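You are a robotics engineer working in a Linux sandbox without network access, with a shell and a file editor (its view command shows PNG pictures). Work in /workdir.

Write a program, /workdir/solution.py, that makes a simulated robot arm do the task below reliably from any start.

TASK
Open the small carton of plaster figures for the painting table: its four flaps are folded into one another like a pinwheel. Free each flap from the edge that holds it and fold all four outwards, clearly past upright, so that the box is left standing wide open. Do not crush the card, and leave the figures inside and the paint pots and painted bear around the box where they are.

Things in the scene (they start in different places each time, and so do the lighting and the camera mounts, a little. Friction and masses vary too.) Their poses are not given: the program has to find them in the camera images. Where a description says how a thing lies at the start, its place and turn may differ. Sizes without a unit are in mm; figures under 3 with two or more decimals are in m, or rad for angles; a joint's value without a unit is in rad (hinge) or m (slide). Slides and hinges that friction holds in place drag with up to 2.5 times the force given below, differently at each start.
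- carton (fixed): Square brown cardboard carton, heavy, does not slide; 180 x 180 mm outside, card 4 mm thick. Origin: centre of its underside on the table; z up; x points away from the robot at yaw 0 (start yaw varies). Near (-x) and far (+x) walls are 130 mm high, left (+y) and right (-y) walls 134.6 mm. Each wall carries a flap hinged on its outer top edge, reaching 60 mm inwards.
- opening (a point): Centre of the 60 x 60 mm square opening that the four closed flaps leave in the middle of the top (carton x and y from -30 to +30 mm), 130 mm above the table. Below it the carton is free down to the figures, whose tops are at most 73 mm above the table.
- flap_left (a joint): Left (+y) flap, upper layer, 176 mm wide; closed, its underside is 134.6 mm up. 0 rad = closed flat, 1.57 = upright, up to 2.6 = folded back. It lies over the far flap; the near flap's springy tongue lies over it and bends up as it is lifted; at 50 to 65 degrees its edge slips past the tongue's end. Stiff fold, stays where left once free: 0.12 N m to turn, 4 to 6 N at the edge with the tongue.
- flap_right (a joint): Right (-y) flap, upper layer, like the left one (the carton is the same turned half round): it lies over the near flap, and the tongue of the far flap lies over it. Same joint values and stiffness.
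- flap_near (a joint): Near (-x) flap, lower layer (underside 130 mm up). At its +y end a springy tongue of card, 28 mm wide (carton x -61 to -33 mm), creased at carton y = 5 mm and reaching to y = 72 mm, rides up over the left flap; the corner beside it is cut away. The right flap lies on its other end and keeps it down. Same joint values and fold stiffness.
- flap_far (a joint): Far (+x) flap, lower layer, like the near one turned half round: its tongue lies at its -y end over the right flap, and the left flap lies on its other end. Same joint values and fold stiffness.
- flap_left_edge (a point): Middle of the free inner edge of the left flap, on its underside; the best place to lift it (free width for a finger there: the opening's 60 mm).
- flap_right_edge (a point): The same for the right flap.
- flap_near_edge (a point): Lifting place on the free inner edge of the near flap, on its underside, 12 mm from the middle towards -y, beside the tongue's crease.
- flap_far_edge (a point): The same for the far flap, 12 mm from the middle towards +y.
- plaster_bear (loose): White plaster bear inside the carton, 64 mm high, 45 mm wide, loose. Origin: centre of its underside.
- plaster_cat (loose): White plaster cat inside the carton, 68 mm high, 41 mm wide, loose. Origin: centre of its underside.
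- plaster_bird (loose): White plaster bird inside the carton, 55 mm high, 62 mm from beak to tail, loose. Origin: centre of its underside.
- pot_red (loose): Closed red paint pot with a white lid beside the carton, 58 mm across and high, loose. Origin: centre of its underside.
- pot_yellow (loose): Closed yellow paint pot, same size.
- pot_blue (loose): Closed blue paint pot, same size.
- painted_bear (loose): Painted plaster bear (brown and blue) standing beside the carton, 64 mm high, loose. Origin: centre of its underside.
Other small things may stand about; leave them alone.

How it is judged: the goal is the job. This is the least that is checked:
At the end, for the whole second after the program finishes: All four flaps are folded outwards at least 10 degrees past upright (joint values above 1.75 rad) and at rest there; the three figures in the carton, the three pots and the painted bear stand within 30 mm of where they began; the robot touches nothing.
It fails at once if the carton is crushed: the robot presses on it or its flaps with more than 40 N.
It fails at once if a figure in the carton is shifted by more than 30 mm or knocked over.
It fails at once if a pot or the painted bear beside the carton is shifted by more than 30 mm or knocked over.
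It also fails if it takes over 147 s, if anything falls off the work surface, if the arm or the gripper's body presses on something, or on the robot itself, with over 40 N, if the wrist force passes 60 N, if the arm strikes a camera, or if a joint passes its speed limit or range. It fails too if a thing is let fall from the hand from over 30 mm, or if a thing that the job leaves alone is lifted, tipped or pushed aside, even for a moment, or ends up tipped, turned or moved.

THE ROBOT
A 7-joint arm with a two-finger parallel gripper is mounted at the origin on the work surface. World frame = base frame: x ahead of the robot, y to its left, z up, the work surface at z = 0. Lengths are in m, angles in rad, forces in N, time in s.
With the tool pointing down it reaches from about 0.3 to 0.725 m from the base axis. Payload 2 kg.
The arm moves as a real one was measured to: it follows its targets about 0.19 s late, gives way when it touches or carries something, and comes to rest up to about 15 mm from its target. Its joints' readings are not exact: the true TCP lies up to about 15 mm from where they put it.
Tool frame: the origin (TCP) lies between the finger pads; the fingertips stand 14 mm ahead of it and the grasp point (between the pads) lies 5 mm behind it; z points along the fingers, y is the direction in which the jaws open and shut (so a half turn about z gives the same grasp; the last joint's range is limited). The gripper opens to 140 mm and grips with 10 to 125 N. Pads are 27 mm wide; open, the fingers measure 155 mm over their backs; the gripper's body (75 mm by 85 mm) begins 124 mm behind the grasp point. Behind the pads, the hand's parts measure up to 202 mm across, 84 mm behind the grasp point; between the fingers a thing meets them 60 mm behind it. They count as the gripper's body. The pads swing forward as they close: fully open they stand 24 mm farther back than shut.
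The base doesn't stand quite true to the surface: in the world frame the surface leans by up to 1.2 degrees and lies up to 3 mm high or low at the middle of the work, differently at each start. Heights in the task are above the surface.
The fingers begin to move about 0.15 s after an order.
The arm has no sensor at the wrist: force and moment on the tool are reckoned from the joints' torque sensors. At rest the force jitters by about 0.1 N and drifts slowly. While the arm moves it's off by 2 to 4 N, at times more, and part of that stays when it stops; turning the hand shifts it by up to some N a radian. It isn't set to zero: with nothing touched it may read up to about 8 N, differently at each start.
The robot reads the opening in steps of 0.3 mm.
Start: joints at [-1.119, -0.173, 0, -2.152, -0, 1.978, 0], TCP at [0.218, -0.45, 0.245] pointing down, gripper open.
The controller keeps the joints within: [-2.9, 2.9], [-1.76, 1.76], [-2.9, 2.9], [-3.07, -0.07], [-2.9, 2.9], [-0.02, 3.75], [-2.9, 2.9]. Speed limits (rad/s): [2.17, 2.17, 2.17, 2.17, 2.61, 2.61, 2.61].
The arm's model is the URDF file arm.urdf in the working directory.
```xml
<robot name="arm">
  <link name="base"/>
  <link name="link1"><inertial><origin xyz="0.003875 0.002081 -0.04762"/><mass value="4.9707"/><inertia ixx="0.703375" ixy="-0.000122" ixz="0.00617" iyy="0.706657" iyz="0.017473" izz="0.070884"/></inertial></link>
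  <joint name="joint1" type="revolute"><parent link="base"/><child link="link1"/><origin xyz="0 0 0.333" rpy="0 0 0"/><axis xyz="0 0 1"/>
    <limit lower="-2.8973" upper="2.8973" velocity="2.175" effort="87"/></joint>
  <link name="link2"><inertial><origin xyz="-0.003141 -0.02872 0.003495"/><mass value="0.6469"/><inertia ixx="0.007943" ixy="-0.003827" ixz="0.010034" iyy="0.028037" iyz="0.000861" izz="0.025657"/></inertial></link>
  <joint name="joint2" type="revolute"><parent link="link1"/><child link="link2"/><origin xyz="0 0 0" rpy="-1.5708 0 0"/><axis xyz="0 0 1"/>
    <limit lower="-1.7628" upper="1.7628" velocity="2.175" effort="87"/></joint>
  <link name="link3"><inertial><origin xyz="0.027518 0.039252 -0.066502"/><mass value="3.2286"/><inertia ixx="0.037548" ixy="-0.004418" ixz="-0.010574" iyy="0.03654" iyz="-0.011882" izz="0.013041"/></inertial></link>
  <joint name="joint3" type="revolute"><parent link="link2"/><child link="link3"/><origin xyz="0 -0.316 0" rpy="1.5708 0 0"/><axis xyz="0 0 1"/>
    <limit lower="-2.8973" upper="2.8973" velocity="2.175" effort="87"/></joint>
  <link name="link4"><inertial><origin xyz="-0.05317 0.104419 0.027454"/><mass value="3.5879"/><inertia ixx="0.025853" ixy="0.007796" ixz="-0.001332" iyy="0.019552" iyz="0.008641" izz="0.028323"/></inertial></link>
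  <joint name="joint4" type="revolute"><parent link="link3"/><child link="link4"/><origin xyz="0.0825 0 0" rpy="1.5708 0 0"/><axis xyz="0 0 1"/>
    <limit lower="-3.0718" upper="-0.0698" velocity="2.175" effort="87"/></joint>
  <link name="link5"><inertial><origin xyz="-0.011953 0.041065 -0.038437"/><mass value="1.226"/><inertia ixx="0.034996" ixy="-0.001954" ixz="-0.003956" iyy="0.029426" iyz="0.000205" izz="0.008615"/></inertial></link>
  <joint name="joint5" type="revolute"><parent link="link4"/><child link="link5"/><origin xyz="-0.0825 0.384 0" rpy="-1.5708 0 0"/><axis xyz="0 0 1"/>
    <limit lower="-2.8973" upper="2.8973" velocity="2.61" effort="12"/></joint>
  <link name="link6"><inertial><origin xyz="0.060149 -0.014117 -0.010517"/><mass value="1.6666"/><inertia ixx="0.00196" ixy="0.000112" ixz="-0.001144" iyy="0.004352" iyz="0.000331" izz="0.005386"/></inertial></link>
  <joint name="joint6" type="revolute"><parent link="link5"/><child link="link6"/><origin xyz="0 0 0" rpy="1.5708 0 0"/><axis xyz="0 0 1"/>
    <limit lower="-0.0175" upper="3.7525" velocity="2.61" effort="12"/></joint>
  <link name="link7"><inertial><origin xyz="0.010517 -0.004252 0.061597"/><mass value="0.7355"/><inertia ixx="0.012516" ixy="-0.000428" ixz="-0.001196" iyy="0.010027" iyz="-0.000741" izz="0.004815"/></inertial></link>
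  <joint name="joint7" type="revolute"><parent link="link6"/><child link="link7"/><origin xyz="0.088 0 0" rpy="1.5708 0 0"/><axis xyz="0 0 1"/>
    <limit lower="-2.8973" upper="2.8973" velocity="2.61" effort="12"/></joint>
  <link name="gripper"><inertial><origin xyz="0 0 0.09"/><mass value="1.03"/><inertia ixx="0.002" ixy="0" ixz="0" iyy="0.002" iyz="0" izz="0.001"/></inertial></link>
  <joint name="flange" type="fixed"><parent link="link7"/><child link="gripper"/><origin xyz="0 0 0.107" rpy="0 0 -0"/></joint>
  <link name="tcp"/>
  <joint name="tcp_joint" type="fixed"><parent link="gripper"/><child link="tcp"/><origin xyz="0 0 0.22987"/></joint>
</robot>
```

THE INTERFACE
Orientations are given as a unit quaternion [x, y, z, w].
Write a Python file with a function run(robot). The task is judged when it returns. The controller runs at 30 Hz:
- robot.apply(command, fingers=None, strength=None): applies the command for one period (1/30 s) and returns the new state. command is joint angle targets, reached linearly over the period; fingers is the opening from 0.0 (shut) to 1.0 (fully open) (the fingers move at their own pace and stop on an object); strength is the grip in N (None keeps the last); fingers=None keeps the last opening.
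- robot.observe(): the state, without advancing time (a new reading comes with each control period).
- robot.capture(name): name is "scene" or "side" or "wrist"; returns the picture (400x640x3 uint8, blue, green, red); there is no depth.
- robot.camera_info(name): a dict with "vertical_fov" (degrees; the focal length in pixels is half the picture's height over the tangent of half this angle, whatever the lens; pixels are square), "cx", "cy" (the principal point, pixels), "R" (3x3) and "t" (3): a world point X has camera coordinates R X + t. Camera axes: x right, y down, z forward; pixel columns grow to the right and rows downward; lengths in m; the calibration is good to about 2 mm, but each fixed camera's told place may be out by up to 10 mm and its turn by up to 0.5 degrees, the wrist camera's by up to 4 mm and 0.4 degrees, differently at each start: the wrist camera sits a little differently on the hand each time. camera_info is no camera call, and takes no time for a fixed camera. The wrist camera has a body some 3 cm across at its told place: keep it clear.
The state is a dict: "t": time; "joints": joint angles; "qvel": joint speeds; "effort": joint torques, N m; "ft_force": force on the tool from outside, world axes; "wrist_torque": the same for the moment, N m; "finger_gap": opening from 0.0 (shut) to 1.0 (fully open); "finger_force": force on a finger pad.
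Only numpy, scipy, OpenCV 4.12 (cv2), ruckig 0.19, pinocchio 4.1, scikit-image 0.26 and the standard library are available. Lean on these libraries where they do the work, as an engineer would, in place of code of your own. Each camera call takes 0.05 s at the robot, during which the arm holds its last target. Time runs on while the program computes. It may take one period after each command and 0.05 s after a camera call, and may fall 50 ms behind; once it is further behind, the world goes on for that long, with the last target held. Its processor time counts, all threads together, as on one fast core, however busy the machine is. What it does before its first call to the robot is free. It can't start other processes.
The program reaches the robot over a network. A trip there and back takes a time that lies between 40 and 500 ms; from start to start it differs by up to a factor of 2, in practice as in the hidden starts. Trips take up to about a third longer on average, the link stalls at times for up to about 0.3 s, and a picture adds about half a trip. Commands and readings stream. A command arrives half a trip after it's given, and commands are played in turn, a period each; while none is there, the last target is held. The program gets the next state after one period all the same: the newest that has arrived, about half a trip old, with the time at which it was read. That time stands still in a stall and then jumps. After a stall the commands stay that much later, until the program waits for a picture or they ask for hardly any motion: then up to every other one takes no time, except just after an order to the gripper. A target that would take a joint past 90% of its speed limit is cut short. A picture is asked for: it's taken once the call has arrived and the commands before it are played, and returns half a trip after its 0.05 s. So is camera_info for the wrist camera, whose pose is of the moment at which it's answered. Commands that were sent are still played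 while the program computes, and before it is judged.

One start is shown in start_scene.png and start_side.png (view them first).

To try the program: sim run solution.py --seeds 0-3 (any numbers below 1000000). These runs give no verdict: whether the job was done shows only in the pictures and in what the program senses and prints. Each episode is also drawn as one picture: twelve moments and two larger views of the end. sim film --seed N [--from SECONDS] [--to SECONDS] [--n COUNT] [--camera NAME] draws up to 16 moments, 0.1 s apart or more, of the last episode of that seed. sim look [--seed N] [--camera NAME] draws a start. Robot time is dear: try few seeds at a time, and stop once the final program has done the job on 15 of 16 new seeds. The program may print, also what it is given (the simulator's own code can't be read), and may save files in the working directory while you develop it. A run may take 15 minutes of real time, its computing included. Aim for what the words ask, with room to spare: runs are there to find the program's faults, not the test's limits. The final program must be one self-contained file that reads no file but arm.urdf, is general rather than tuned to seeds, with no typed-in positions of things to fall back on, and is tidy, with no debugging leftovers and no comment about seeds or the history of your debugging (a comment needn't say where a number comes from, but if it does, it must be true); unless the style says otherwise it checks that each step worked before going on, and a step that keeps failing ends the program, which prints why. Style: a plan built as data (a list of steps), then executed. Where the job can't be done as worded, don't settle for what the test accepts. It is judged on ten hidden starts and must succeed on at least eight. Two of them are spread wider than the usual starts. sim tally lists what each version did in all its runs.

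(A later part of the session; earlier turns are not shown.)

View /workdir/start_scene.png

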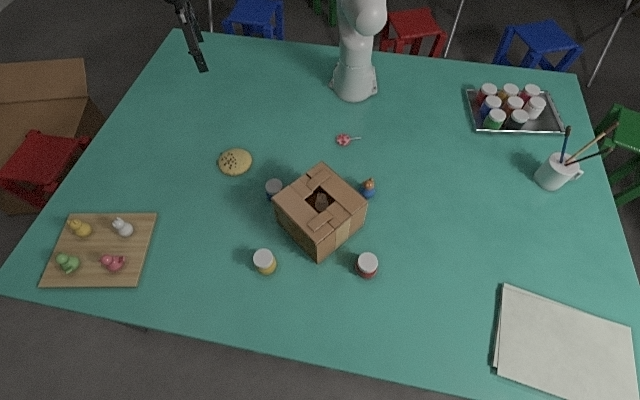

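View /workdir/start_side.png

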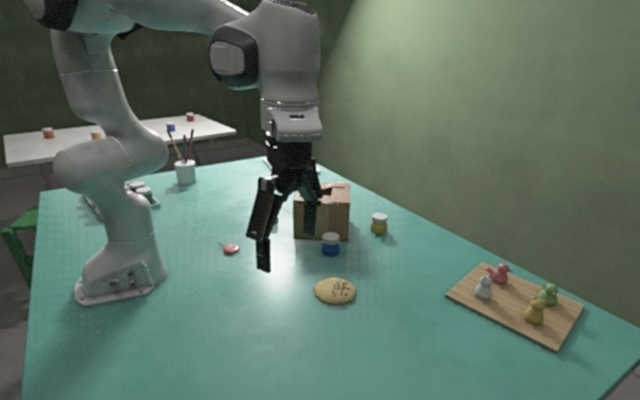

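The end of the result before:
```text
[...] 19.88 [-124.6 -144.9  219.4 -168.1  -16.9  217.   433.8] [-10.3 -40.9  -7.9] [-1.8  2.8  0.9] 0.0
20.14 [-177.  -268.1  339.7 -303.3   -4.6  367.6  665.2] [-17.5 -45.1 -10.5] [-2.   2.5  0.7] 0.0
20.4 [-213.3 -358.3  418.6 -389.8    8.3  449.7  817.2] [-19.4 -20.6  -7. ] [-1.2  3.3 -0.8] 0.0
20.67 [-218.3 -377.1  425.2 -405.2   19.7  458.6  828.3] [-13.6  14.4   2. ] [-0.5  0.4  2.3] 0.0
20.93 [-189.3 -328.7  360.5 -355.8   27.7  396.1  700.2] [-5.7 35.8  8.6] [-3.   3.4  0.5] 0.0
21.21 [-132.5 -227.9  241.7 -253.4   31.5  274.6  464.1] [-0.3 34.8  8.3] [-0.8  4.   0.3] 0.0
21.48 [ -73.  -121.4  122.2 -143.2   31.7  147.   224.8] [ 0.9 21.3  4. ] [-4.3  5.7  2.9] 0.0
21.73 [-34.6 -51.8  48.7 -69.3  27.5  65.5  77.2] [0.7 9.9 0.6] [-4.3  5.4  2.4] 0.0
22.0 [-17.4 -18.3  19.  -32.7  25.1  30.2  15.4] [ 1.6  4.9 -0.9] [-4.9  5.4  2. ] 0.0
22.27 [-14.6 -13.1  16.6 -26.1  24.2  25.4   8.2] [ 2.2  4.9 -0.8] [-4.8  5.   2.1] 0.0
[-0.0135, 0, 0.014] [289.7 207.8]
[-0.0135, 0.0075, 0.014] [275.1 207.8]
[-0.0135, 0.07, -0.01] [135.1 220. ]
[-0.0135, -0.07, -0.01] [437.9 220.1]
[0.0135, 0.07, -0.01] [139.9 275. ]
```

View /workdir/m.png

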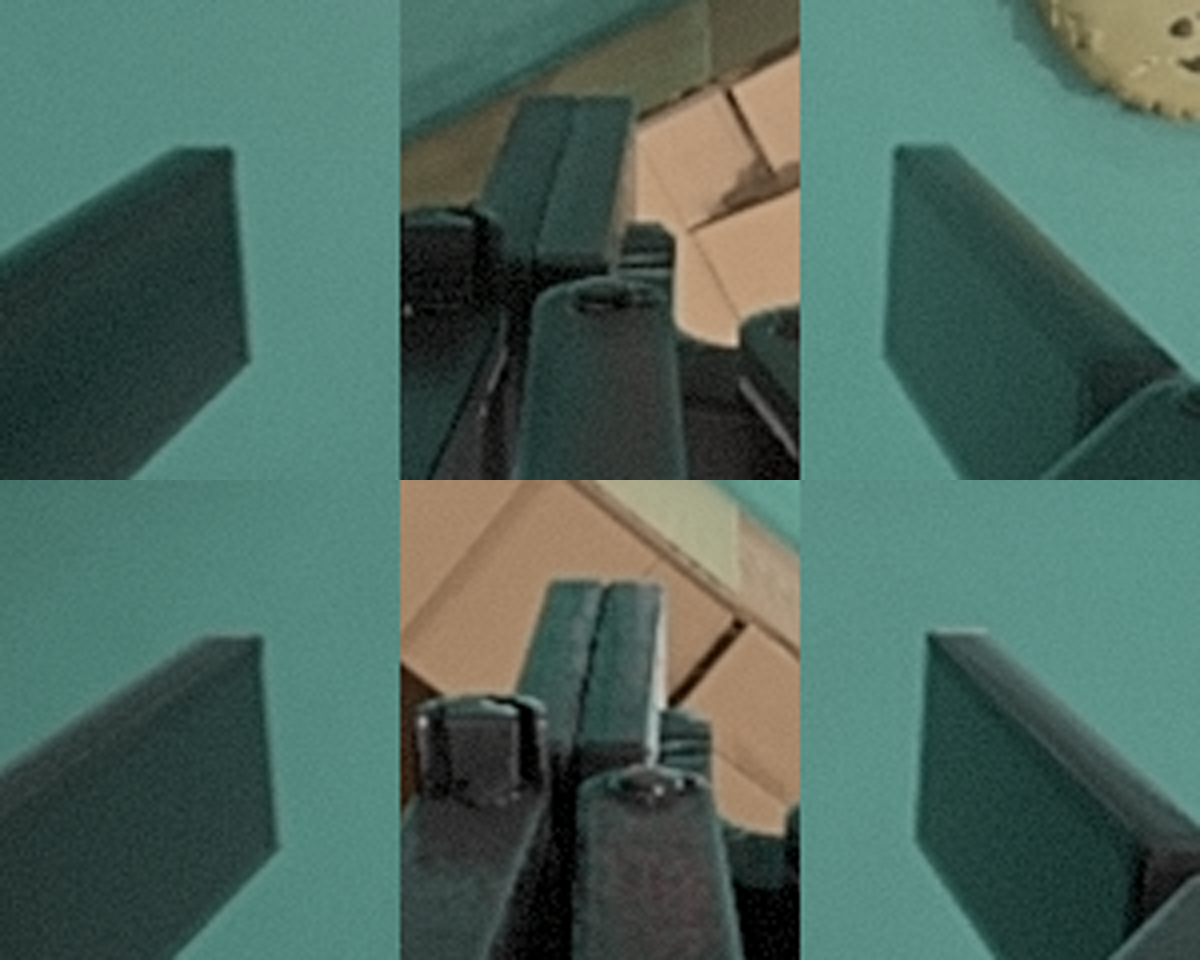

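```bash
cd /workdir; cat > dev/an2.py <<'E'
import cv2,numpy as np,pickle,glob
rows=[]
for k,f in enumerate(sorted(glob.glob('data/survey*'))):
    o,l=pickle.load(open(f,'rb'))
    r=[]
    for x in [o[0],o[-5],o[-3]]:
        im=cv2.GaussianBlur(x['im'],(0,0),1).astype(np.float32);b,g,rr=cv2.split(im)
        f1=(rr-b)/(rr+b+20);f2=(rr-g)/(rr+g+20)
        m=(f1>.02)&(f2>-.05)
        v=x['im'].copy();v[~m]//=4
        r.append(v)
    rows.append(np.vstack(r))
    big=[x for x in o if x['name']=='wrist'][3]['im']
    cv2.imwrite(f'm{k}.png',cv2.resize(big[0:300,40:500],None,fx=2.5,fy=2.5,interpolation=cv2.INTER_CUBIC))
cv2.imwrite('m.png',np.hstack(rows))
E
python3 dev/an2.py
```

View /workdir/m.png

View /workdir/m1.png

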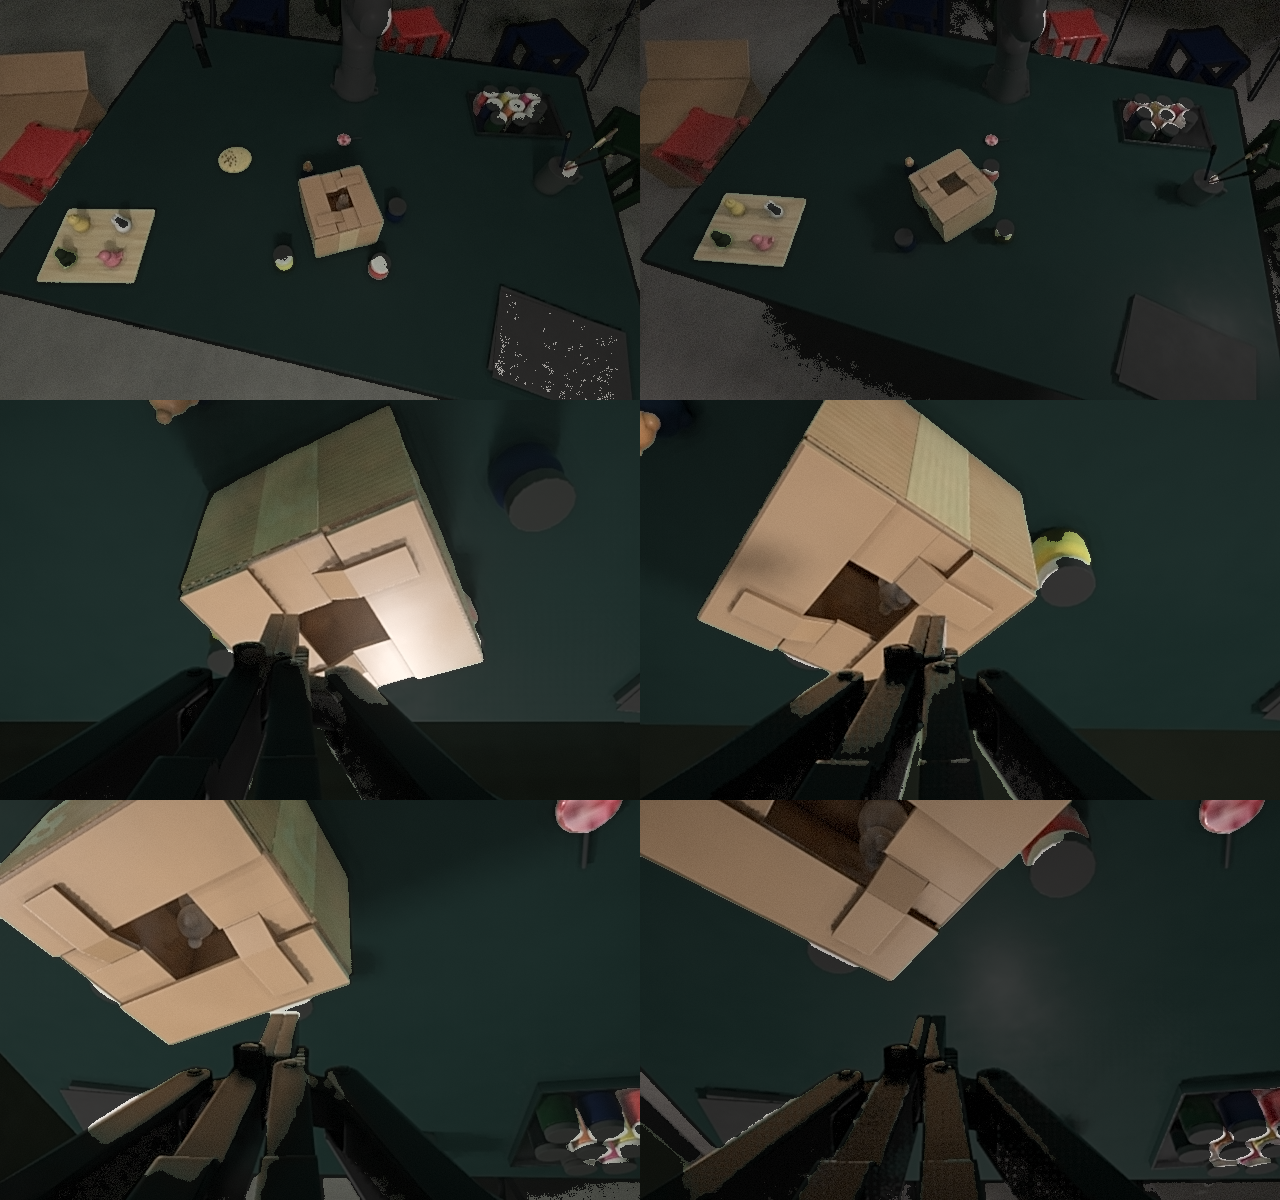

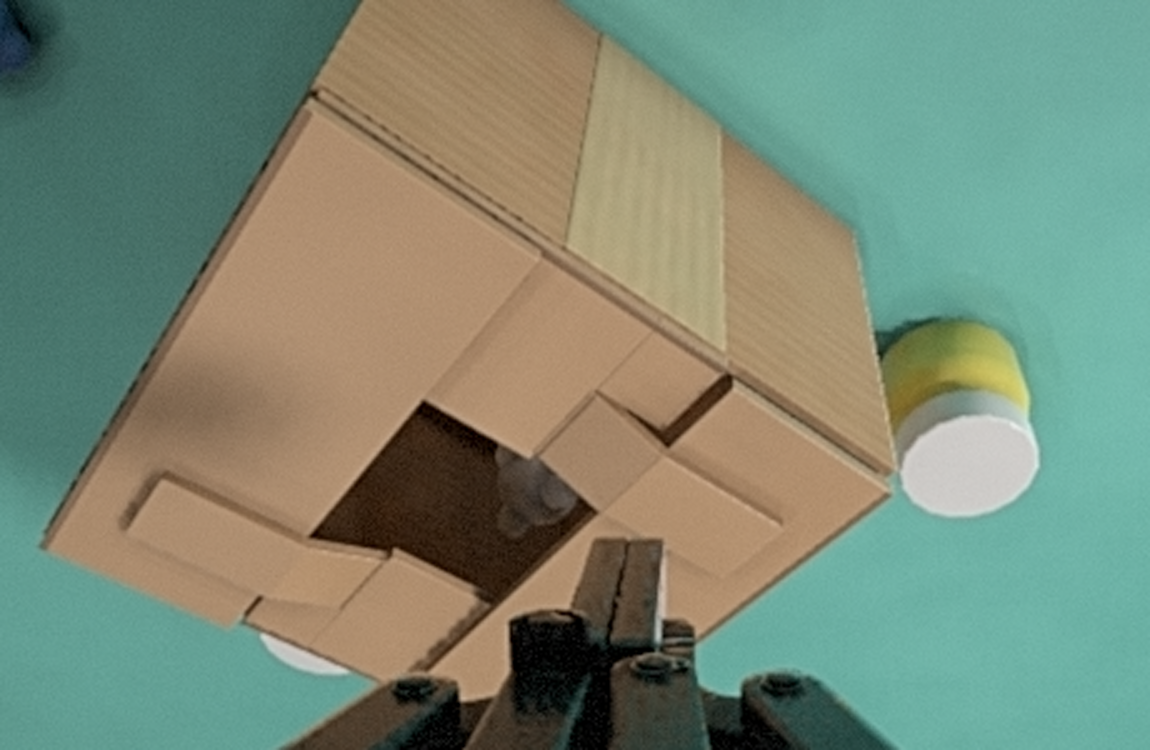

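```bash
cd /workdir; cat > solution.py <<'E'
"""Open a carton whose four flaps are folded into one another like a pinwheel.

The shut gripper is used as one finger. Tilted towards a flap, it slides through the central
opening and under the flap's edge, carries the edge up past the tongue that holds it, and pushes
the flap on over its hinge. The carton's pose and the flaps' angles are measured by fitting the
outline of a model to the card-coloured part of the pictures.

The job is the list PLAN at the end of the file. Lengths are in m, angles in rad, forces in N.
"""
from dataclasses import dataclass
from itertools import product
from typing import Callable, Optional

import cv2
import numpy as np
import pinocchio as pin
import ruckig
from scipy.ndimage import map_coordinates
from scipy.optimize import least_squares
from scipy.signal import detrend
from scipy.spatial.transform import Rotation

cv2.setNumThreads(1)

PERIOD = 1 / 30
TIME_LIMIT = 147.0
TRIES = 3
OPEN, SHUT = 1.0, 0.0
UP = np.array([0.0, 0.0, 1.0])

# The carton
HALF_WIDTH = 0.090
CARD = 0.004
FLAP_REACH = 0.060
LOWER_HINGE, UPPER_HINGE = 0.130, 0.1346
OPENING = np.array([0.0, 0.0, UPPER_HINGE])
MAX_ANGLE = 2.6

# The hand
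TIP_AHEAD = 0.014           # shut fingertips, ahead of the TCP
OPEN_TIP_AHEAD = -0.010
PAD_HALF_WIDTH = 0.0135
PAD_THICKNESS = 0.0075
OPEN_HALF_GAP = 0.070

# The stroke that opens a flap
TILTS = np.radians([35, 30, 25])    # of the finger from the vertical, the best first
BITE = 0.024                # length of finger that goes past the flap's edge
PUSH_RADIUS = 0.041         # distance from the hinge at which the fingertip pushes the flap over
PRELOAD = 0.007             # lead of the target over the flap, as the arm gives way
FOLD_TO = np.radians(132)
WIDE_OPEN = np.radians(113)  # least measured angle at which a flap counts as open
ENTRY_FORCE, FOLD_FORCE = 12.0, 24.0    # forces at which these moves are given up
OVERHEAD_RANGE, AIMING_RANGE = 0.40, 0.35   # from the wrist camera to the opening


class StepFailed(Exception):
    """This try at a step did not work."""


def transform(rotation, position):
    pose = np.eye(4)
    pose[:3, :3], pose[:3, 3] = rotation, position
    return pose


def moved(pose, points):
    return np.asarray(points) @ pose[:3, :3].T + pose[:3, 3]


def about_z(angle):
    return Rotation.from_rotvec(angle * UP).as_matrix()


# ---------------------------------------------------------------------------- the carton's model

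@dataclass(frozen=True)
class Flap:
    """In a flap's own axes x points out through its wall, y along its hinge and z up."""
    name: str
    heading: float      # of its x axis in the carton's frame
    hinge_height: float
    lift_at: float      # place of the finger along the hinge
    plates: tuple       # rectangles of card: (span from the hinge, span along the hinge)

    def corners(self, angle):
        """The eight corners of each plate in the carton's frame."""
        reach, along, thick = np.array(
            [list(product(*plate, (0.0, CARD))) for plate in self.plates]).transpose(2, 0, 1)
        cos, sin = np.cos(angle), np.sin(angle)
        points = np.stack([HALF_WIDTH - reach * cos + thick * sin, along,
                           self.hinge_height + reach * sin + thick * cos], axis=-1)
        return points @ about_z(self.heading).T


PLAIN = (((0.0, FLAP_REACH), (-0.088, 0.088)),)
TONGUED = (((0.0, FLAP_REACH), (-0.005, 0.088)),
           ((0.0, 0.027), (-0.026, -0.005)),
           ((0.029, 0.057), (-0.072, -0.005)))
LEFT = Flap("left", np.pi / 2, UPPER_HINGE, 0.0, PLAIN)
RIGHT = Flap("right", -np.pi / 2, UPPER_HINGE, 0.0, PLAIN)
FAR = Flap("far", 0.0, LOWER_HINGE, 0.018, TONGUED)
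NEAR = Flap("near", np.pi, LOWER_HINGE, 0.018, TONGUED)
FLAPS = (LEFT, RIGHT, FAR, NEAR)    # the upper pair must be opened first

BODY = np.array(list(product((-HALF_WIDTH, HALF_WIDTH), (-HALF_WIDTH, HALF_WIDTH),
                             (0.0, LOWER_HINGE))))
BOX_EDGES = np.array([(a, a | bit) for a in range(8) for bit in (1, 2, 4) if not a & bit])

# Lines on the closed top that a quarter turn would put on plain card: the near tongue's outer
# side, its end, and the slit beside it. The far tongue has the same, half a turn round.
TONGUE_MARKS = np.array([[(-0.061, 0.037), (-0.061, 0.067)],
                         [(-0.057, 0.072), (-0.037, 0.072)],
                         [(-0.083, 0.028), (-0.066, 0.028)]])


@dataclass
class Carton:
    pose: np.ndarray
    angles: dict

    def boxes(self):
        """World corners of the convex pieces that make up the carton."""
        pieces = [BODY[None]] + [flap.corners(self.angles[flap]) for flap in FLAPS]
        return moved(self.pose, np.concatenate(pieces))

    def with_angles(self, angles):
        return Carton(self.pose, {**self.angles, **angles})

    def nudged(self, shift, turn):
        """The carton shifted, and turned about the centre of its opening."""
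        rotation = Rotation.from_rotvec(turn).as_matrix()
        centre = moved(self.pose, OPENING)
        change = transform(rotation, centre + shift - rotation @ centre)
        return Carton(change @ self.pose, self.angles)


# ---------------------------------------------------------------------------------------- vision

# Parts of the wrist picture that the open fingers may cover.
FINGER_REGIONS = [
    np.array([(0, 250), (50, 245), (115, 208), (155, 208), (157, 298), (112, 350), (145, 400),
              (0, 400)]),
    np.array([(420, 208), (468, 208), (535, 268), (640, 275), (640, 400), (345, 400), (445, 325),
              (420, 298)])]


class View:
    """A picture, with the camera that took it and the part of it that has the card's colour."""

    def __init__(self, image, info, camera, hidden=()):
        self.camera = camera
        self.world_to_camera = np.linalg.inv(camera)
        self.focal = image.shape[0] / 2 / np.tan(np.radians(info["vertical_fov"]) / 2)
        self.centre = np.array([info["cx"], info["cy"]])
        self.gray = cv2.cvtColor(image, cv2.COLOR_BGR2GRAY).astype(np.float32)
        self.usable = np.zeros(self.gray.shape, np.uint8)
        self.usable[3:-3, 3:-3] = 1
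        for region in hidden:
            cv2.fillPoly(self.usable, [region.astype(np.int32)], 0)
        blue, green, red = cv2.split(cv2.GaussianBlur(image, (0, 0), 1.0).astype(np.float32))
        warm = (red - blue > 0.02 * (red + blue + 20)) & (red - green > -0.05 * (red + green + 20))
        warm = cv2.morphologyEx(warm.astype(np.uint8), cv2.MORPH_OPEN, np.ones((3, 3), np.uint8))
        self.card = self.filled(warm)
        self.card_distance = (cv2.distanceTransform(1 - self.card, cv2.DIST_L2, 5)
                              - cv2.distanceTransform(self.card, cv2.DIST_L2, 5)
                              + self.card - 0.5)

    @staticmethod
    def filled(mask):
        outlines, _ = cv2.findContours(mask, cv2.RETR_EXTERNAL, cv2.CHAIN_APPROX_SIMPLE)
        return cv2.drawContours(mask, outlines, -1, 1, cv2.FILLED)

    def project(self, points):
        seen = moved(self.world_to_camera, points)
        return seen[..., :2] / seen[..., 2:] * self.focal + self.centre

    def point_at_height(self, pixel, height):
        ray = self.camera[:3, :3] @ np.append((pixel - self.centre) / self.focal, 1.0)
        return self.camera[:3, 3] + ray * (height - self.camera[2, 3]) / ray[2]

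    @staticmethod
    def sample(image, pixels):
        return map_coordinates(image, [pixels[..., 1], pixels[..., 0]], output=float, order=1,
                               mode="nearest")

    def silhouette(self, boxes):
        mask = np.zeros_like(self.card)
        for corners in np.round(self.project(boxes) * 16).astype(np.int32):
            cv2.fillConvexPoly(mask, cv2.convexHull(corners), 1, shift=4)
        return self.filled(mask)


def overlap(mask_a, mask_b):
    return cv2.countNonZero(mask_a & mask_b) / max(1, cv2.countNonZero(mask_a | mask_b))


def outline_of(view, carton):
    """Points on the carton's visible outline, as two corner numbers and a share of the way."""
    boxes = carton.boxes()
    corners = boxes.reshape(-1, 3)
    edges = (BOX_EDGES + 8 * np.arange(len(boxes))[:, None, None]).reshape(-1, 2)
    counts = (np.linalg.norm(corners[edges[:, 0]] - corners[edges[:, 1]], axis=1) / 0.005).astype(int)
    first, second = np.repeat(edges, counts, axis=0).T
    share = np.concatenate([(np.arange(n) + 0.5) / n for n in counts if n])[:, None]
    pixels = view.project(corners[first] * (1 - share) + corners[second] * share)
    interior = cv2.erode(view.silhouette(boxes), np.ones((3, 3), np.uint8))
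    keep = (view.sample(interior, pixels) < 0.5) & (view.sample(view.usable, pixels) > 0.99)
    return first[keep], second[keep], share[keep]


def outline_errors(view, carton, outline):
    """Distances in pixels from the model's outline to the card's edge in the picture."""
    first, second, share = outline
    corners = carton.boxes().reshape(-1, 3)
    pixels = view.project(corners[first] * (1 - share) + corners[second] * share)
    return view.sample(view.card_distance, pixels)


def fit_carton(view, guess, spread, free=(), scales=(20.0, 6.0, 2.0)):
    """Fit the pose and the angles of the flaps in `free` to the picture.

    `spread` is how far the guess may be out in x, y, z, roll, pitch and yaw. Returns the carton
    and the share of its outline that lies on the card's edge.
    """
    def model(x):
        change = x[:6] * spread
        angles = {flap: guess.angles[flap] + 0.3 * d for flap, d in zip(free, x[6:])}
        return guess.nudged(change[:3], change[3:]).with_angles(angles)

    def residuals(x, outline, scale):
        errors = outline_errors(view, model(x), outline)
        return np.concatenate([0.5 * errors / np.hypot(1.0, errors / scale), x])

    x = np.zeros(6 + len(free))
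    for scale in scales:
        x = least_squares(residuals, x, args=(outline_of(view, model(x)), scale),
                          max_nfev=10, ftol=1e-3).x
    carton = model(x)
    errors = outline_errors(view, carton, outline_of(view, carton))
    return carton, np.count_nonzero(np.abs(errors) < 2.5) / max(1, len(errors))


def search_angle(view, carton, flap):
    """The angle at which the flap best explains the card seen outside the rest of the carton."""
    rest = view.silhouette(carton.with_angles({flap: 0.0}).boxes())
    gain = (2.0 * view.card - 1.0) * view.usable * (1 - rest)
    angles = np.append(0.0, np.linspace(1.2, MAX_ANGLE, 15))
    scores = [gain[view.silhouette(moved(carton.pose, flap.corners(angle))) > 0].sum() - 150 * angle
              for angle in angles]
    return angles[np.argmax(scores)]


def detect_carton(view):
    """The closed carton, up to a quarter turn: the card-coloured patch that is most like it."""
    count, labels, stats, centres = cv2.connectedComponentsWithStats(view.card)
    best_score, best = 0.6, None
    for label in range(1, count):
        x, y, _ = view.point_at_height(centres[label], LOWER_HINGE / 2)
        if stats[label, cv2.CC_STAT_AREA] < 1500 or not 0.25 < np.hypot(x, y) < 0.85:
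            continue
        patch = (labels == label).astype(np.uint8)
        for yaw in np.radians(np.arange(-45, 45, 6)):
            carton = Carton(transform(about_z(yaw), (x, y, 0.0)), dict.fromkeys(FLAPS, 0.0))
            score = overlap(view.silhouette(carton.boxes()), patch)
            if score > best_score:
                best_score, best = score, carton
    return best


def tongue_contrast(view, carton):
    """How strongly the picture shows lines where this carton has the edges of its tongues."""
    total = 0.0
    for start, end in np.concatenate([TONGUE_MARKS, -TONGUE_MARKS]):
        across = (end - start)[::-1] / np.linalg.norm(end - start)
        grid = (np.linspace(start, end, 20)[:, None]
                + np.linspace(-0.006, 0.006, 17)[:, None] * across)
        points = np.dstack([grid, np.full(grid.shape[:2], UPPER_HINGE + CARD)])
        profile = view.sample(view.gray, view.project(moved(carton.pose, points))).mean(axis=0)
        total += np.ptp(detrend(profile)) / profile.mean()
    return total


def pad_shift(view, side):
    """Pixels from where one open pad should be to where it is, in a view in the tool's frame."""
    inner, outer = side * OPEN_HALF_GAP, side * (OPEN_HALF_GAP + PAD_THICKNESS)
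    tip, back, half = OPEN_TIP_AHEAD, OPEN_TIP_AHEAD - 0.025, PAD_HALF_WIDTH
    corners = view.project([(-half, outer, back), (-half, outer, tip), (-half, inner, tip),
                            (half, inner, tip), (half, inner, back)])
    shifts = np.array(list(product(np.arange(-15, 15.1, 1.0), repeat=2)))
    score = np.zeros(len(shifts))
    for start, end in zip(corners, corners[1:]):
        along = (end - start) / np.linalg.norm(end - start)
        outwards = 1.5 * side * np.array([along[1], -along[0]])
        pixels = np.linspace(start, end, 12) + shifts[:, None]
        step = view.sample(view.gray, pixels + outwards) - view.sample(view.gray, pixels - outwards)
        score += np.clip(step, -40, 40).mean(axis=1)
    return shifts[np.argmax(score)]


# --------------------------------------------------------------------------------------- the arm

class Kinematics:
    LIMIT_MARGIN = 0.10

    def __init__(self):
        self.model = pin.buildModelFromUrdf("arm.urdf")
        self.data = self.model.createData()
        self.tcp = self.model.getFrameId("tcp")
        self.low = self.model.lowerPositionLimit + self.LIMIT_MARGIN
        self.high = self.model.upperPositionLimit - self.LIMIT_MARGIN

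    def forward(self, q):
        pin.framesForwardKinematics(self.model, self.data, q)
        return self.data.oMf[self.tcp].homogeneous

    def error(self, pose, q):
        now = self.forward(q)
        return np.concatenate([pose[:3, 3] - now[:3, 3], pin.log3(pose[:3, :3] @ now[:3, :3].T)])

    def nearby(self, pose, q, axes=6):
        """Joints near q that give the pose (with axes=3, only its position)."""
        for _ in range(30):
            error = self.error(pose, q)[:axes]
            if np.abs(error).max() < 1e-4:
                return q
            jacobian = pin.computeFrameJacobian(self.model, self.data, q, self.tcp,
                                                pin.LOCAL_WORLD_ALIGNED)[:axes]
            step = jacobian.T @ np.linalg.solve(jacobian @ jacobian.T + 1e-4 * np.eye(axes), error)
            q = np.clip(q + step / max(1.0, np.abs(step).max() / 0.2), self.low, self.high)
        raise StepFailed("the arm cannot reach that far")

    def comfortable(self, pose):
        """Joints for the pose that keep the elbow up and stay well inside their ranges."""
        rest = np.array([np.arctan2(pose[1, 3], pose[0, 3]), 0.0, 0.0, -1.9, 0.0, 1.9, 0.0])
        weights = np.array([1.0, 1.0, 1.5, 1.5, 1.0, 1.0, 0.5])
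        fit = least_squares(lambda q: np.append(100 * self.error(pose, q), weights * (q - rest)),
                            rest, bounds=(self.low, self.high), max_nfev=40, ftol=1e-4)
        return self.nearby(pose, fit.x)

    def through(self, q, poses, spacing=0.004):
        """A joint path from q along straight lines through the poses."""
        path = [q]
        for goal in poses:
            start = self.forward(path[-1])
            turn = pin.log3(goal[:3, :3] @ start[:3, :3].T)
            shift = goal[:3, 3] - start[:3, 3]
            count = int(np.linalg.norm(shift) / spacing) + 1
            for share in np.arange(1, count + 1) / count:
                pose = transform(pin.exp3(share * turn) @ start[:3, :3], start[:3, 3] + share * shift)
                path.append(self.nearby(pose, path[-1]))
        return np.array(path)


class Arm:
    JOINT_SPEED = 1.3
    RAMP_TIME = 0.3

    def __init__(self, robot, kinematics):
        self.robot, self.kin = robot, kinematics
        self.state = robot.observe()
        self.target = self.joints()
        self.fingers = OPEN

    def joints(self):
        return np.array(self.state["joints"], float)

    def pose(self):
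        return self.kin.forward(self.joints())

    def force(self):
        return np.array(self.state["ft_force"], float)

    def send(self, q):
        self.target = q
        self.state = self.robot.apply(q, fingers=self.fingers)

    def settle(self):
        """Hold the target until the readings show the arm and the fingers at rest there."""
        for _ in range(8):
            self.send(self.target)
        self.robot.camera_info("wrist")     # answered only once all commands have been played
        for _ in range(60):
            self.send(self.target)
            if (np.abs(self.state["qvel"]).max() < 0.02
                    and abs(self.state["finger_gap"] - self.fingers) < 0.04):
                return
        raise StepFailed("the arm or the fingers do not come to rest")

    def follow(self, path, speed, guard=None):
        """Play a joint path with the TCP at up to `speed`; `guard` is called every period."""
        points = np.array([self.kin.forward(q)[:3, 3] for q in path])
        durations = np.maximum(np.linalg.norm(np.diff(points, axis=0), axis=1) / speed,
                               np.abs(np.diff(path, axis=0)).max(axis=1) / self.JOINT_SPEED)
        knots = np.append(0.0, np.cumsum(durations + 1e-6))
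        move, trajectory = ruckig.InputParameter(1), ruckig.Trajectory(1)
        move.current_position, move.target_position = [0.0], [knots[-1]]
        move.max_velocity, move.max_acceleration = [1.0], [1 / self.RAMP_TIME]
        move.max_jerk = [3 / self.RAMP_TIME ** 2]
        ruckig.Ruckig(1).calculate(move, trajectory)
        for t in np.arange(PERIOD, trajectory.duration + PERIOD, PERIOD):
            progress = trajectory.at_time(min(t, trajectory.duration))[0][0]
            self.send(np.array([np.interp(progress, knots, joint) for joint in path.T]))
            if guard:
                guard()

    def move(self, poses, speed, guard=None):
        self.follow(self.kin.through(self.target, poses), speed, guard)

    def travel(self, goal):
        """Go through free space to the joints `goal`, with the TCP on a straight line."""
        start, end = self.kin.forward(self.target), self.kin.forward(goal)
        path = [self.kin.nearby(start + share * (end - start),
                                self.target + share * (goal - self.target), axes=3)
                for share in np.linspace(0.0, 1.0, 40)]
        self.follow(np.array(path), 0.4)

    def force_guard(self, zero, limit):
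        def guard():
            force = np.linalg.norm(self.force() - zero)
            if force > limit:
                raise StepFailed(f"the finger met {force:.0f} N")
        return guard


# ------------------------------------------------------------------------------------ the stroke

class Stroke:
    """The tool poses that open one flap. They are laid out in the flap's axes as places of the
    fingertip's leading corner, the one that ends up against the flap."""

    def __init__(self, carton, flap, tilt):
        self.flap, self.tilt = flap, tilt
        self.frame = carton.pose @ transform(about_z(flap.heading), np.zeros(3))
        self.hinge = np.array([HALF_WIDTH, flap.lift_at, flap.hinge_height])
        self.along = np.array([np.sin(tilt), 0.0, -np.cos(tilt)])   # the way the finger points
        self.face = np.array([np.cos(tilt), 0.0, np.sin(tilt)])     # normal of its upper face
        # Of the two turns of the hand, take the one with the camera on the robot's side.
        tool_x = np.copysign(1.0, self.frame[:2, 0] @ self.frame[:2, 3]) * self.face
        self.rotation = self.frame[:3, :3] @ np.column_stack(
            [tool_x, np.cross(self.along, tool_x), self.along])

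    def pose(self, corner):
        tcp = corner - PAD_HALF_WIDTH * self.face - TIP_AHEAD * self.along
        return transform(self.rotation, moved(self.frame, tcp))

    def entry(self, depth):
        """The finger's axis through the middle of the opening, its tip `depth` past it."""
        middle = np.array([0.0, self.flap.lift_at, self.flap.hinge_height])
        return self.pose(middle + depth * self.along + PAD_HALF_WIDTH * self.face)

    def full_depth(self):
        return BITE + (HALF_WIDTH - FLAP_REACH) * np.sin(self.tilt)

    def carrying(self, angle, lead=PRELOAD):
        """The finger with the flap at `angle`. At first the flap's edge rests on the finger's
        face; once the two have lain flush, the fingertip pushes on the flap's inner side."""
        radial = np.array([-np.cos(angle), 0.0, np.sin(angle)])
        flush = np.pi / 2 - self.tilt
        if angle < flush:
            bite = np.interp(angle, [0.0, flush], [BITE, FLAP_REACH - PUSH_RADIUS])
            return self.pose(self.hinge + FLAP_REACH * radial + bite * self.along + lead * self.face)
        tangent = np.array([np.sin(angle), 0.0, np.cos(angle)])
        return self.pose(self.hinge + PUSH_RADIUS * radial + lead * tangent)

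    def fold(self):
        return [self.carrying(angle) for angle in np.linspace(0.0, FOLD_TO, 34)]

    def clear(self):
        """Above the carton, over the reach of any flap."""
        return self.pose(np.array([0.050, self.flap.lift_at, 0.245]))


# ------------------------------------------------------------------------------------- the steps

class Job:
    """What is known so far, and the actions and checks that the plan is made of."""
    SCENE_SPREAD = np.array([0.03, 0.03, 0.002, 0.003, 0.003, 0.3])
    FIRST_SPREAD = np.array([0.03, 0.03, 0.015, 0.01, 0.01, 0.1])
    LATER_SPREAD = np.array([0.008, 0.008, 0.003, 0.005, 0.005, 0.02])
    LEAST_MATCH = 0.6

    def __init__(self, robot):
        kinematics = Kinematics()
        self.robot = robot
        self.arm = Arm(robot, kinematics)
        self.lens = None        # the wrist camera's intrinsics
        self.mount = None       # its pose in the tool's frame
        self.carton = None
        self.surveyed = False
        self.stroke = None
        self.way_out = []       # poses that lead from where the finger is to free space

    # Looking

    def wrist_view(self):
        self.arm.settle()
        image = self.robot.capture("wrist")
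        self.arm.send(self.arm.target)
        return View(image, self.lens, self.arm.pose() @ self.mount, FINGER_REGIONS)

    def looking_pose(self, rotation, distance):
        """The tool pose of this rotation that has the opening in the middle of the picture."""
        camera = moved(self.carton.pose, OPENING) - distance * rotation @ self.mount[:3, 2]
        return transform(rotation, camera - rotation @ self.mount[:3, 3])

    def look_down(self, flap):
        """A picture from straight above, with the hand turned as this flap needs it."""
        rotation = Stroke(self.carton, flap, 0.0).rotation
        plumb = Rotation.align_vectors([-UP], [rotation @ self.mount[:3, 2]])[0].as_matrix()
        goal = self.arm.kin.comfortable(self.looking_pose(plumb @ rotation, OVERHEAD_RANGE))
        self.arm.fingers = OPEN
        self.arm.travel(goal)
        return self.wrist_view()

    def fitted(self, view, guess, spread, **options):
        carton, match = fit_carton(view, guess, spread, **options)
        if match < self.LEAST_MATCH:
            raise StepFailed(f"only {match:.0%} of the carton's outline matches the picture")
        return carton

    def calibrate(self):
        """Correct the wrist camera's told place by where the open pads show in its picture."""
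        self.lens = self.robot.camera_info("wrist")
        told = np.linalg.inv(transform(self.lens["R"], self.lens["t"]) @ self.arm.pose())
        view = View(self.robot.capture("wrist"), self.lens, told)
        shifts = np.array([pad_shift(view, side) for side in (1, -1)])
        self.mount = told
        if np.ptp(shifts, axis=0).max() > 10:
            print("The two pads disagree about the wrist camera's place; using the told one.")
            return
        depth = moved(view.world_to_camera, (0.0, 0.0, OPEN_TIP_AHEAD))[2]
        self.mount = told @ transform(np.eye(3), np.append(-shifts.mean(0) * depth / view.focal, 0))

    def find_carton(self):
        info = self.robot.camera_info("scene")
        view = View(self.robot.capture("scene"), info, np.linalg.inv(transform(info["R"], info["t"])))
        guess = detect_carton(view)
        if guess is None:
            raise StepFailed("nothing in the scene picture looks like the carton")
        self.carton = self.fitted(view, guess, self.SCENE_SPREAD, scales=(4.0, 1.5))

    def survey(self):
        """Measure the closed carton from above and tell its upper flaps from its lower ones."""
        rise = self.arm.kin.forward(self.arm.target)
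        rise[2, 3] = max(rise[2, 3], 0.30)
        self.arm.move([rise], 0.3)
        view = self.look_down(FAR)
        self.carton = self.fitted(view, self.carton, self.FIRST_SPREAD, scales=(50.0, 15.0, 5.0, 2.0))
        turned = Carton(self.carton.pose @ transform(about_z(np.pi / 2), np.zeros(3)),
                        self.carton.angles)
        contrasts = [tongue_contrast(view, carton) for carton in (self.carton, turned)]
        if max(contrasts) < 1.5 * min(contrasts):
            self.carton = turned    # so that another try looks with the hand turned otherwise
            raise StepFailed("the tongues do not show clearly")
        self.carton = self.fitted(view, (self.carton, turned)[np.argmax(contrasts)],
                                  self.LATER_SPREAD, scales=(2.0,))
        self.surveyed = True

    def inspect(self, flap):
        """Measure the angles of the flaps from above. Flaps that lean inwards do not show
        against the table and count as closed."""
        view = self.look_down(flap)
        carton = self.carton.with_angles({flap: search_angle(view, self.carton, flap)})
        for scales in ((15.0, 5.0), (5.0, 2.0)):
            raised = [each for each in FLAPS if carton.angles[each] > 0]
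            carton, match = fit_carton(view, carton, self.LATER_SPREAD, raised, scales)
            if scales[-1] > 2.0:
                carton = carton.with_angles({each: search_angle(view, carton, each) for each in FLAPS})
        if match < self.LEAST_MATCH:
            raise StepFailed(f"only {match:.0%} of the carton's outline matches the picture")
        self.carton = carton

    # Opening a flap

    def reachable_stroke(self, flap):
        """The best tilt at which the arm can do the whole stroke, and the joints to aim from."""
        for tilt in TILTS:
            stroke = Stroke(self.carton, flap, tilt)
            try:
                q = self.arm.kin.comfortable(self.looking_pose(stroke.rotation, AIMING_RANGE))
                self.arm.kin.through(q, [stroke.entry(-0.06), stroke.entry(stroke.full_depth()),
                                         *stroke.fold()[::11], stroke.clear()], spacing=0.03)
            except StepFailed:
                continue
            return stroke, q
        raise StepFailed("the flap is out of the arm's reach")

    def aim(self, flap):
        """Measure the carton again with the arm posed for the stroke, as the error of the joints'
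        readings changes with the pose."""
        stroke, q = self.reachable_stroke(flap)
        self.arm.fingers = OPEN
        self.arm.travel(q)
        raised = [each for each in FLAPS if self.carton.angles[each] > 0]
        seen = self.fitted(self.wrist_view(), self.carton, self.LATER_SPREAD, free=raised)
        self.stroke = Stroke(seen, flap, stroke.tilt)

    def insert(self, flap):
        """Slide the shut finger through the opening in stages, making up for the arm's error."""
        arm, stroke = self.arm, self.stroke
        arm.fingers = SHUT
        arm.move([stroke.entry(-0.075)], 0.08)
        self.way_out = [stroke.entry(-0.075), stroke.clear()]
        arm.move([stroke.entry(-0.030)], 0.08)
        arm.settle()
        self.zero_force = arm.force()
        guard = arm.force_guard(self.zero_force, ENTRY_FORCE)
        trim = stroke.entry(-0.030)[:3, 3] - arm.pose()[:3, 3]
        for depth in (0.015, stroke.full_depth()):
            goal = stroke.entry(depth)
            arm.move([transform(goal[:3, :3], goal[:3, 3] + trim)], 0.05, guard)
            arm.settle()
            guard()
            miss = goal[:3, 3] - arm.pose()[:3, 3]
            if np.linalg.norm(miss) > 0.012:
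                raise StepFailed(f"the finger stopped {1000 * np.linalg.norm(miss):.0f} mm short")

    def fold(self, flap):
        arm, stroke = self.arm, self.stroke
        arm.move(stroke.fold(), 0.03, arm.force_guard(self.zero_force, FOLD_FORCE))
        arm.settle()
        self.way_out = [stroke.carrying(FOLD_TO, lead=-0.015), stroke.clear()]

    def withdraw(self, flap=None):
        if self.way_out:
            self.arm.move(self.way_out, 0.12)
        self.way_out = []

    # Checks

    def is_calibrated(self):
        return self.mount is not None

    def is_found(self):
        return self.carton is not None

    def is_surveyed(self):
        return self.surveyed

    def is_open(self, flap):
        return self.carton.angles[flap] > WIDE_OPEN


@dataclass(frozen=True)
class Step:
    """The actions are done in turn, and again, until `done` holds."""
    name: str
    actions: tuple
    done: Callable
    arguments: tuple = ()
    seconds: float = 0.0    # time that must be left for a try to begin


OPEN_FLAP = (Job.aim, Job.insert, Job.fold, Job.withdraw, Job.inspect)
PLAN = [
    Step("calibrate the wrist camera", (Job.calibrate,), Job.is_calibrated),
    Step("find the carton", (Job.find_carton,), Job.is_found),
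    Step("survey the carton", (Job.survey,), Job.is_surveyed),
    *[Step(f"open the {flap.name} flap", OPEN_FLAP, Job.is_open, (flap,), 20.0) for flap in FLAPS],
    *[Step(f"see that the {flap.name} flap has stayed open", OPEN_FLAP, Job.is_open, (flap,), 20.0)
      for flap in FLAPS],
]


def execute(job, step):
    """Try a step until its check holds. Returns None, or the reason for giving up."""
    reason = None
    for _ in range(TRIES):
        if step.done(job, *step.arguments):
            return None
        if job.arm.state["t"] + step.seconds > TIME_LIMIT:
            return "there is no time left"
        try:
            for action in step.actions:
                action(job, *step.arguments)
            reason = "its check did not hold"
        except StepFailed as failure:
            reason = str(failure)
            print(f"A try to {step.name} failed: {reason}.")
            job.withdraw()
    return None if step.done(job, *step.arguments) else reason


def run(robot):
    job = Job(robot)
    for step in PLAN:
        reason = execute(job, step)
        if reason:
            print(f"Stopped. Could not {step.name}: {reason}.")
            return
    angles = ", ".join(f"{flap.name} {np.degrees(job.carton.angles[flap]):.0f}" for flap in FLAPS)
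    print(f"The carton is open. Flap angles in degrees: {angles}.")
E
cat > dev/offline.py <<'E'
import sys,pickle,glob,time;sys.path.insert(0,'.')
from solution import *
np.set_printoptions(precision=1,suppress=True,linewidth=170)
kin=Kinematics()
def cam(ci): return np.linalg.inv(transform(ci['R'],ci['t']))
def desc(c): return f"{moved(c.pose,OPENING)*1e3} {np.degrees(Rotation.from_matrix(c.pose[:3,:3]).as_rotvec())}"
def draw(im,v,c):
    im=im.copy();f,s,sh=outline_of(v,c);k=c.boxes().reshape(-1,3)
    for p in v.project(k[f]*(1-sh)+k[s]*sh): cv2.circle(im,tuple(np.round(p).astype(int)),1,(0,0,255),-1)
    cv2.polylines(im,[np.round(v.project(moved(c.pose,[(-.03,-.03,.1346),(-.03,.03,.1346),(.03,.03,.1346),(.03,-.03,.1346)]))).astype(np.int32)],True,(255,0,0))
    return im
if __name__=='__main__':
  rows=[]
  for f in sorted(glob.glob('data/survey*')):
    o,l=pickle.load(open(f,'rb'))
    t=time.time();v=View(o[0]['im'],o[0]['ci'],cam(o[0]['ci']));c=detect_carton(v);c,m=fit_carton(v,c,Job.SCENE_SPREAD,scales=(4,1.5));print('scene',desc(c),m,time.time()-t)
    w=[x for x in o if x['name']=='wrist']
    told=np.linalg.inv(kin.forward(np.array(w[0]['s']['joints'])))@cam(w[0]['ci'])
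    v=View(w[0]['im'],w[0]['ci'],told);sh=np.array([pad_shift(v,s) for s in (1,-1)]);print(sh)
    mount=told@transform(np.eye(3),np.append(-sh.mean(0)*.21/v.focal,0))
    r=[]
    for x in w[1:]:
        t=time.time()
        v=View(x['im'],x['ci'],kin.forward(np.array(x['s']['joints']))@mount,[np.array([(0,380),(190,255),(230,235),(260,205),(315,205),(320,255),(370,260),(520,400),(0,400)])])
        c2,m=fit_carton(v,c,Job.FIRST_SPREAD,scales=(50,15,5,2));tt=Carton(c2.pose@transform(about_z(np.pi/2),np.zeros(3)),c2.angles)
        print(desc(c2),round(m,2),round(time.time()-t,2),tongue_contrast(v,c2),tongue_contrast(v,tt));r.append(draw(x['im'],v,c2))
    rows.append(np.hstack(r[2:]))
  cv2.imwrite('m.png',np.vstack(rows))
E
python3 dev/offline.py
cat > dev/reach.py <<'E'
import sys,time;sys.path.insert(0,'.')
from solution import *
np.set_printoptions(precision=2,suppress=True,linewidth=170)
class R:
    def observe(s): return dict(joints=[-1.119,-.173,0,-2.152,0,1.978,0])
j=Job(R());j.mount=transform(Rotation.from_rotvec([-0.1629,0.1618,-1.5649]).as_matrix(),[-0.0679,-0.0147,-0.2103])
for x,y in [(.38,0),(.42,.1),(.46,0),(.5,-.15),(.55,0),(.6,.1),(.65,0),(.68,.1)]:
    res=[];Q=[]
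    for yaw in range(-90,90,15):
        j.carton=Carton(transform(about_z(np.radians(yaw)),(x,y,0)),dict.fromkeys(FLAPS,0.));s=''
        for f in (LEFT,RIGHT):
            try:
                st,q=j.reachable_stroke(f);s+=f'{np.degrees(st.tilt):.0f},';Q.append(q)
            except StepFailed: s+='XX,'
        rotation=Stroke(j.carton,LEFT,0.).rotation
        plumb = Rotation.align_vectors([-UP], [rotation @ j.mount[:3, 2]])[0].as_matrix()
        try: j.arm.kin.comfortable(j.looking_pose(plumb @ rotation, OVERHEAD_RANGE))
        except StepFailed: s+='!'
        res.append(s)
    print(x,y,*res);print('   ',np.min(Q,0),np.max(Q,0))
E
time python3 dev/reach.py
```

View /workdir/m.png

```text
scene [576.4  37.5 132.9] [ 0.1  0.  27.3] 1.0 0.25666165351867676
[[-8.  7.]
 [-4.  7.]]
[588.4  28.3 137.2] [-1.   0.1 26.6] 1.0 0.11 2.653153817643042 1.0437045799733486
[587.1  30.6 134.8] [-0.9  0.  26.8] 1.0 0.15 1.7862017874883747 1.7796040888630873
[586.4  34.2 140.7] [-0.2  0.1 27.4] 0.94 0.1 2.0953908831050136 0.5740913183490838
[582.8  24.9 131.6] [-0.4  0.7 26.6] 0.97 0.09 2.407037013686069 0.033047271918878074
scene [528.6 -51.7 133.7] [  0.    0.  -38.4] 0.8980891719745223 0.12366771697998047
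[[-2. 10.]
 [ 5.  9.]]
[555.2 -65.5 145.9] [  0.1  -0.8 -39.9] 1.0 0.13 3.286528734327706 0.6486649427241079
[553.9 -62.4 144.2] [ -0.2  -1.  -39.6] 1.0 0.1 1.7149323479339533 0.4039463483943174
[551.  -57.9 146.5] [  0.4  -1.  -39.5] 0.96 0.14 2.464894805883565 0.9756043192349708
[568.9   4.3  66. ] [ -0.1   0.1 -39.6] 0.67 0.14 0.3433794719464957 0.11671373227264803
0.38 0 XX,35, XX,35, XX,35, 25,35, 35,35, 35,35, 35,35, 35,35, 35,35, 35,XX, 35,XX, 35,XX,
    [-0.44 -0.88 -0.25 -2.78 -0.47  1.25 -2.29] [ 0.45  0.34  0.26 -1.53  0.5   2.05  2.31]
0.42 0.1 XX,35, XX,35, XX,35, 30,35, 35,35, 35,35, 35,35, 35,35, 35,35, 35,35, 35,35, 35,25,
    [-0.18 -0.97 -0.22 -2.88 -0.53  1.15 -2.12] [ 0.64  0.54  0.23 -1.22  0.57  2.25  2.26]
0.46 0 25,35, 25,35, 35,35, 35,35, 35,35, 35,35, 35,35, 35,35, 35,35, 35,35, 35,30, 35,25,
    [-0.41 -0.95 -0.2  -2.91 -0.57  1.05 -2.24] [ 0.41  0.69  0.22 -0.98  0.6   2.38  2.26]
0.5 -0.15 35,30, 35,30, 35,35, 35,35, 35,35, 35,35, 35,35, 35,35, 35,35, 30,35, 30,30, 25,30,
    [-0.68 -0.79 -0.17 -2.91 -0.64  0.96 -2.06] [ 0.12  0.9   0.18 -0.57  0.66  2.64  2.2 ]
0.55 0 35,25, 35,25, 35,25, 35,30, 35,35, 35,35, 35,35, 35,35, 35,35, 35,35, 25,35, 25,35,
    [-0.43 -0.75 -0.15 -2.94 -0.66  1.03 -2.16] [ 0.42  0.88  0.17 -0.66  0.69  2.8   2.19]
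0.6 0.1 35,XX, 35,XX, 35,XX, 35,XX, 35,XX, 35,30, 35,35, 35,35, 35,35, 30,35, XX,35, XX,35,
    [-0.26 -0.52 -0.12 -2.77 -0.71  1.11 -2.01] [ 0.58  0.89  0.13 -0.61  0.72  2.86  2.07]
0.65 0 35,XX,! 35,XX,! 35,XX,! 35,XX, 35,XX, 35,30, 35,35, 35,35, 25,35, XX,35, XX,35, XX,35,!
    [-0.46 -0.37 -0.09 -2.66 -0.74  1.21 -2.01] [ 0.45  0.87  0.1  -0.63  0.74  2.9   2.06]
0.68 0.1 35,XX,! 35,XX,! 35,XX,! 35,XX,! 35,XX,! 35,XX,! 35,25, 35,35, XX,35, XX,35,! XX,35,! XX,35,!
    [-0.3  -0.25 -0.08 -2.54 -0.74  1.41 -1.9 ] [ 0.59  0.79  0.1  -0.79  0.74  2.88  1.96]

real	0m5.979s
user	0m6.542s
sys	0m0.180s
```

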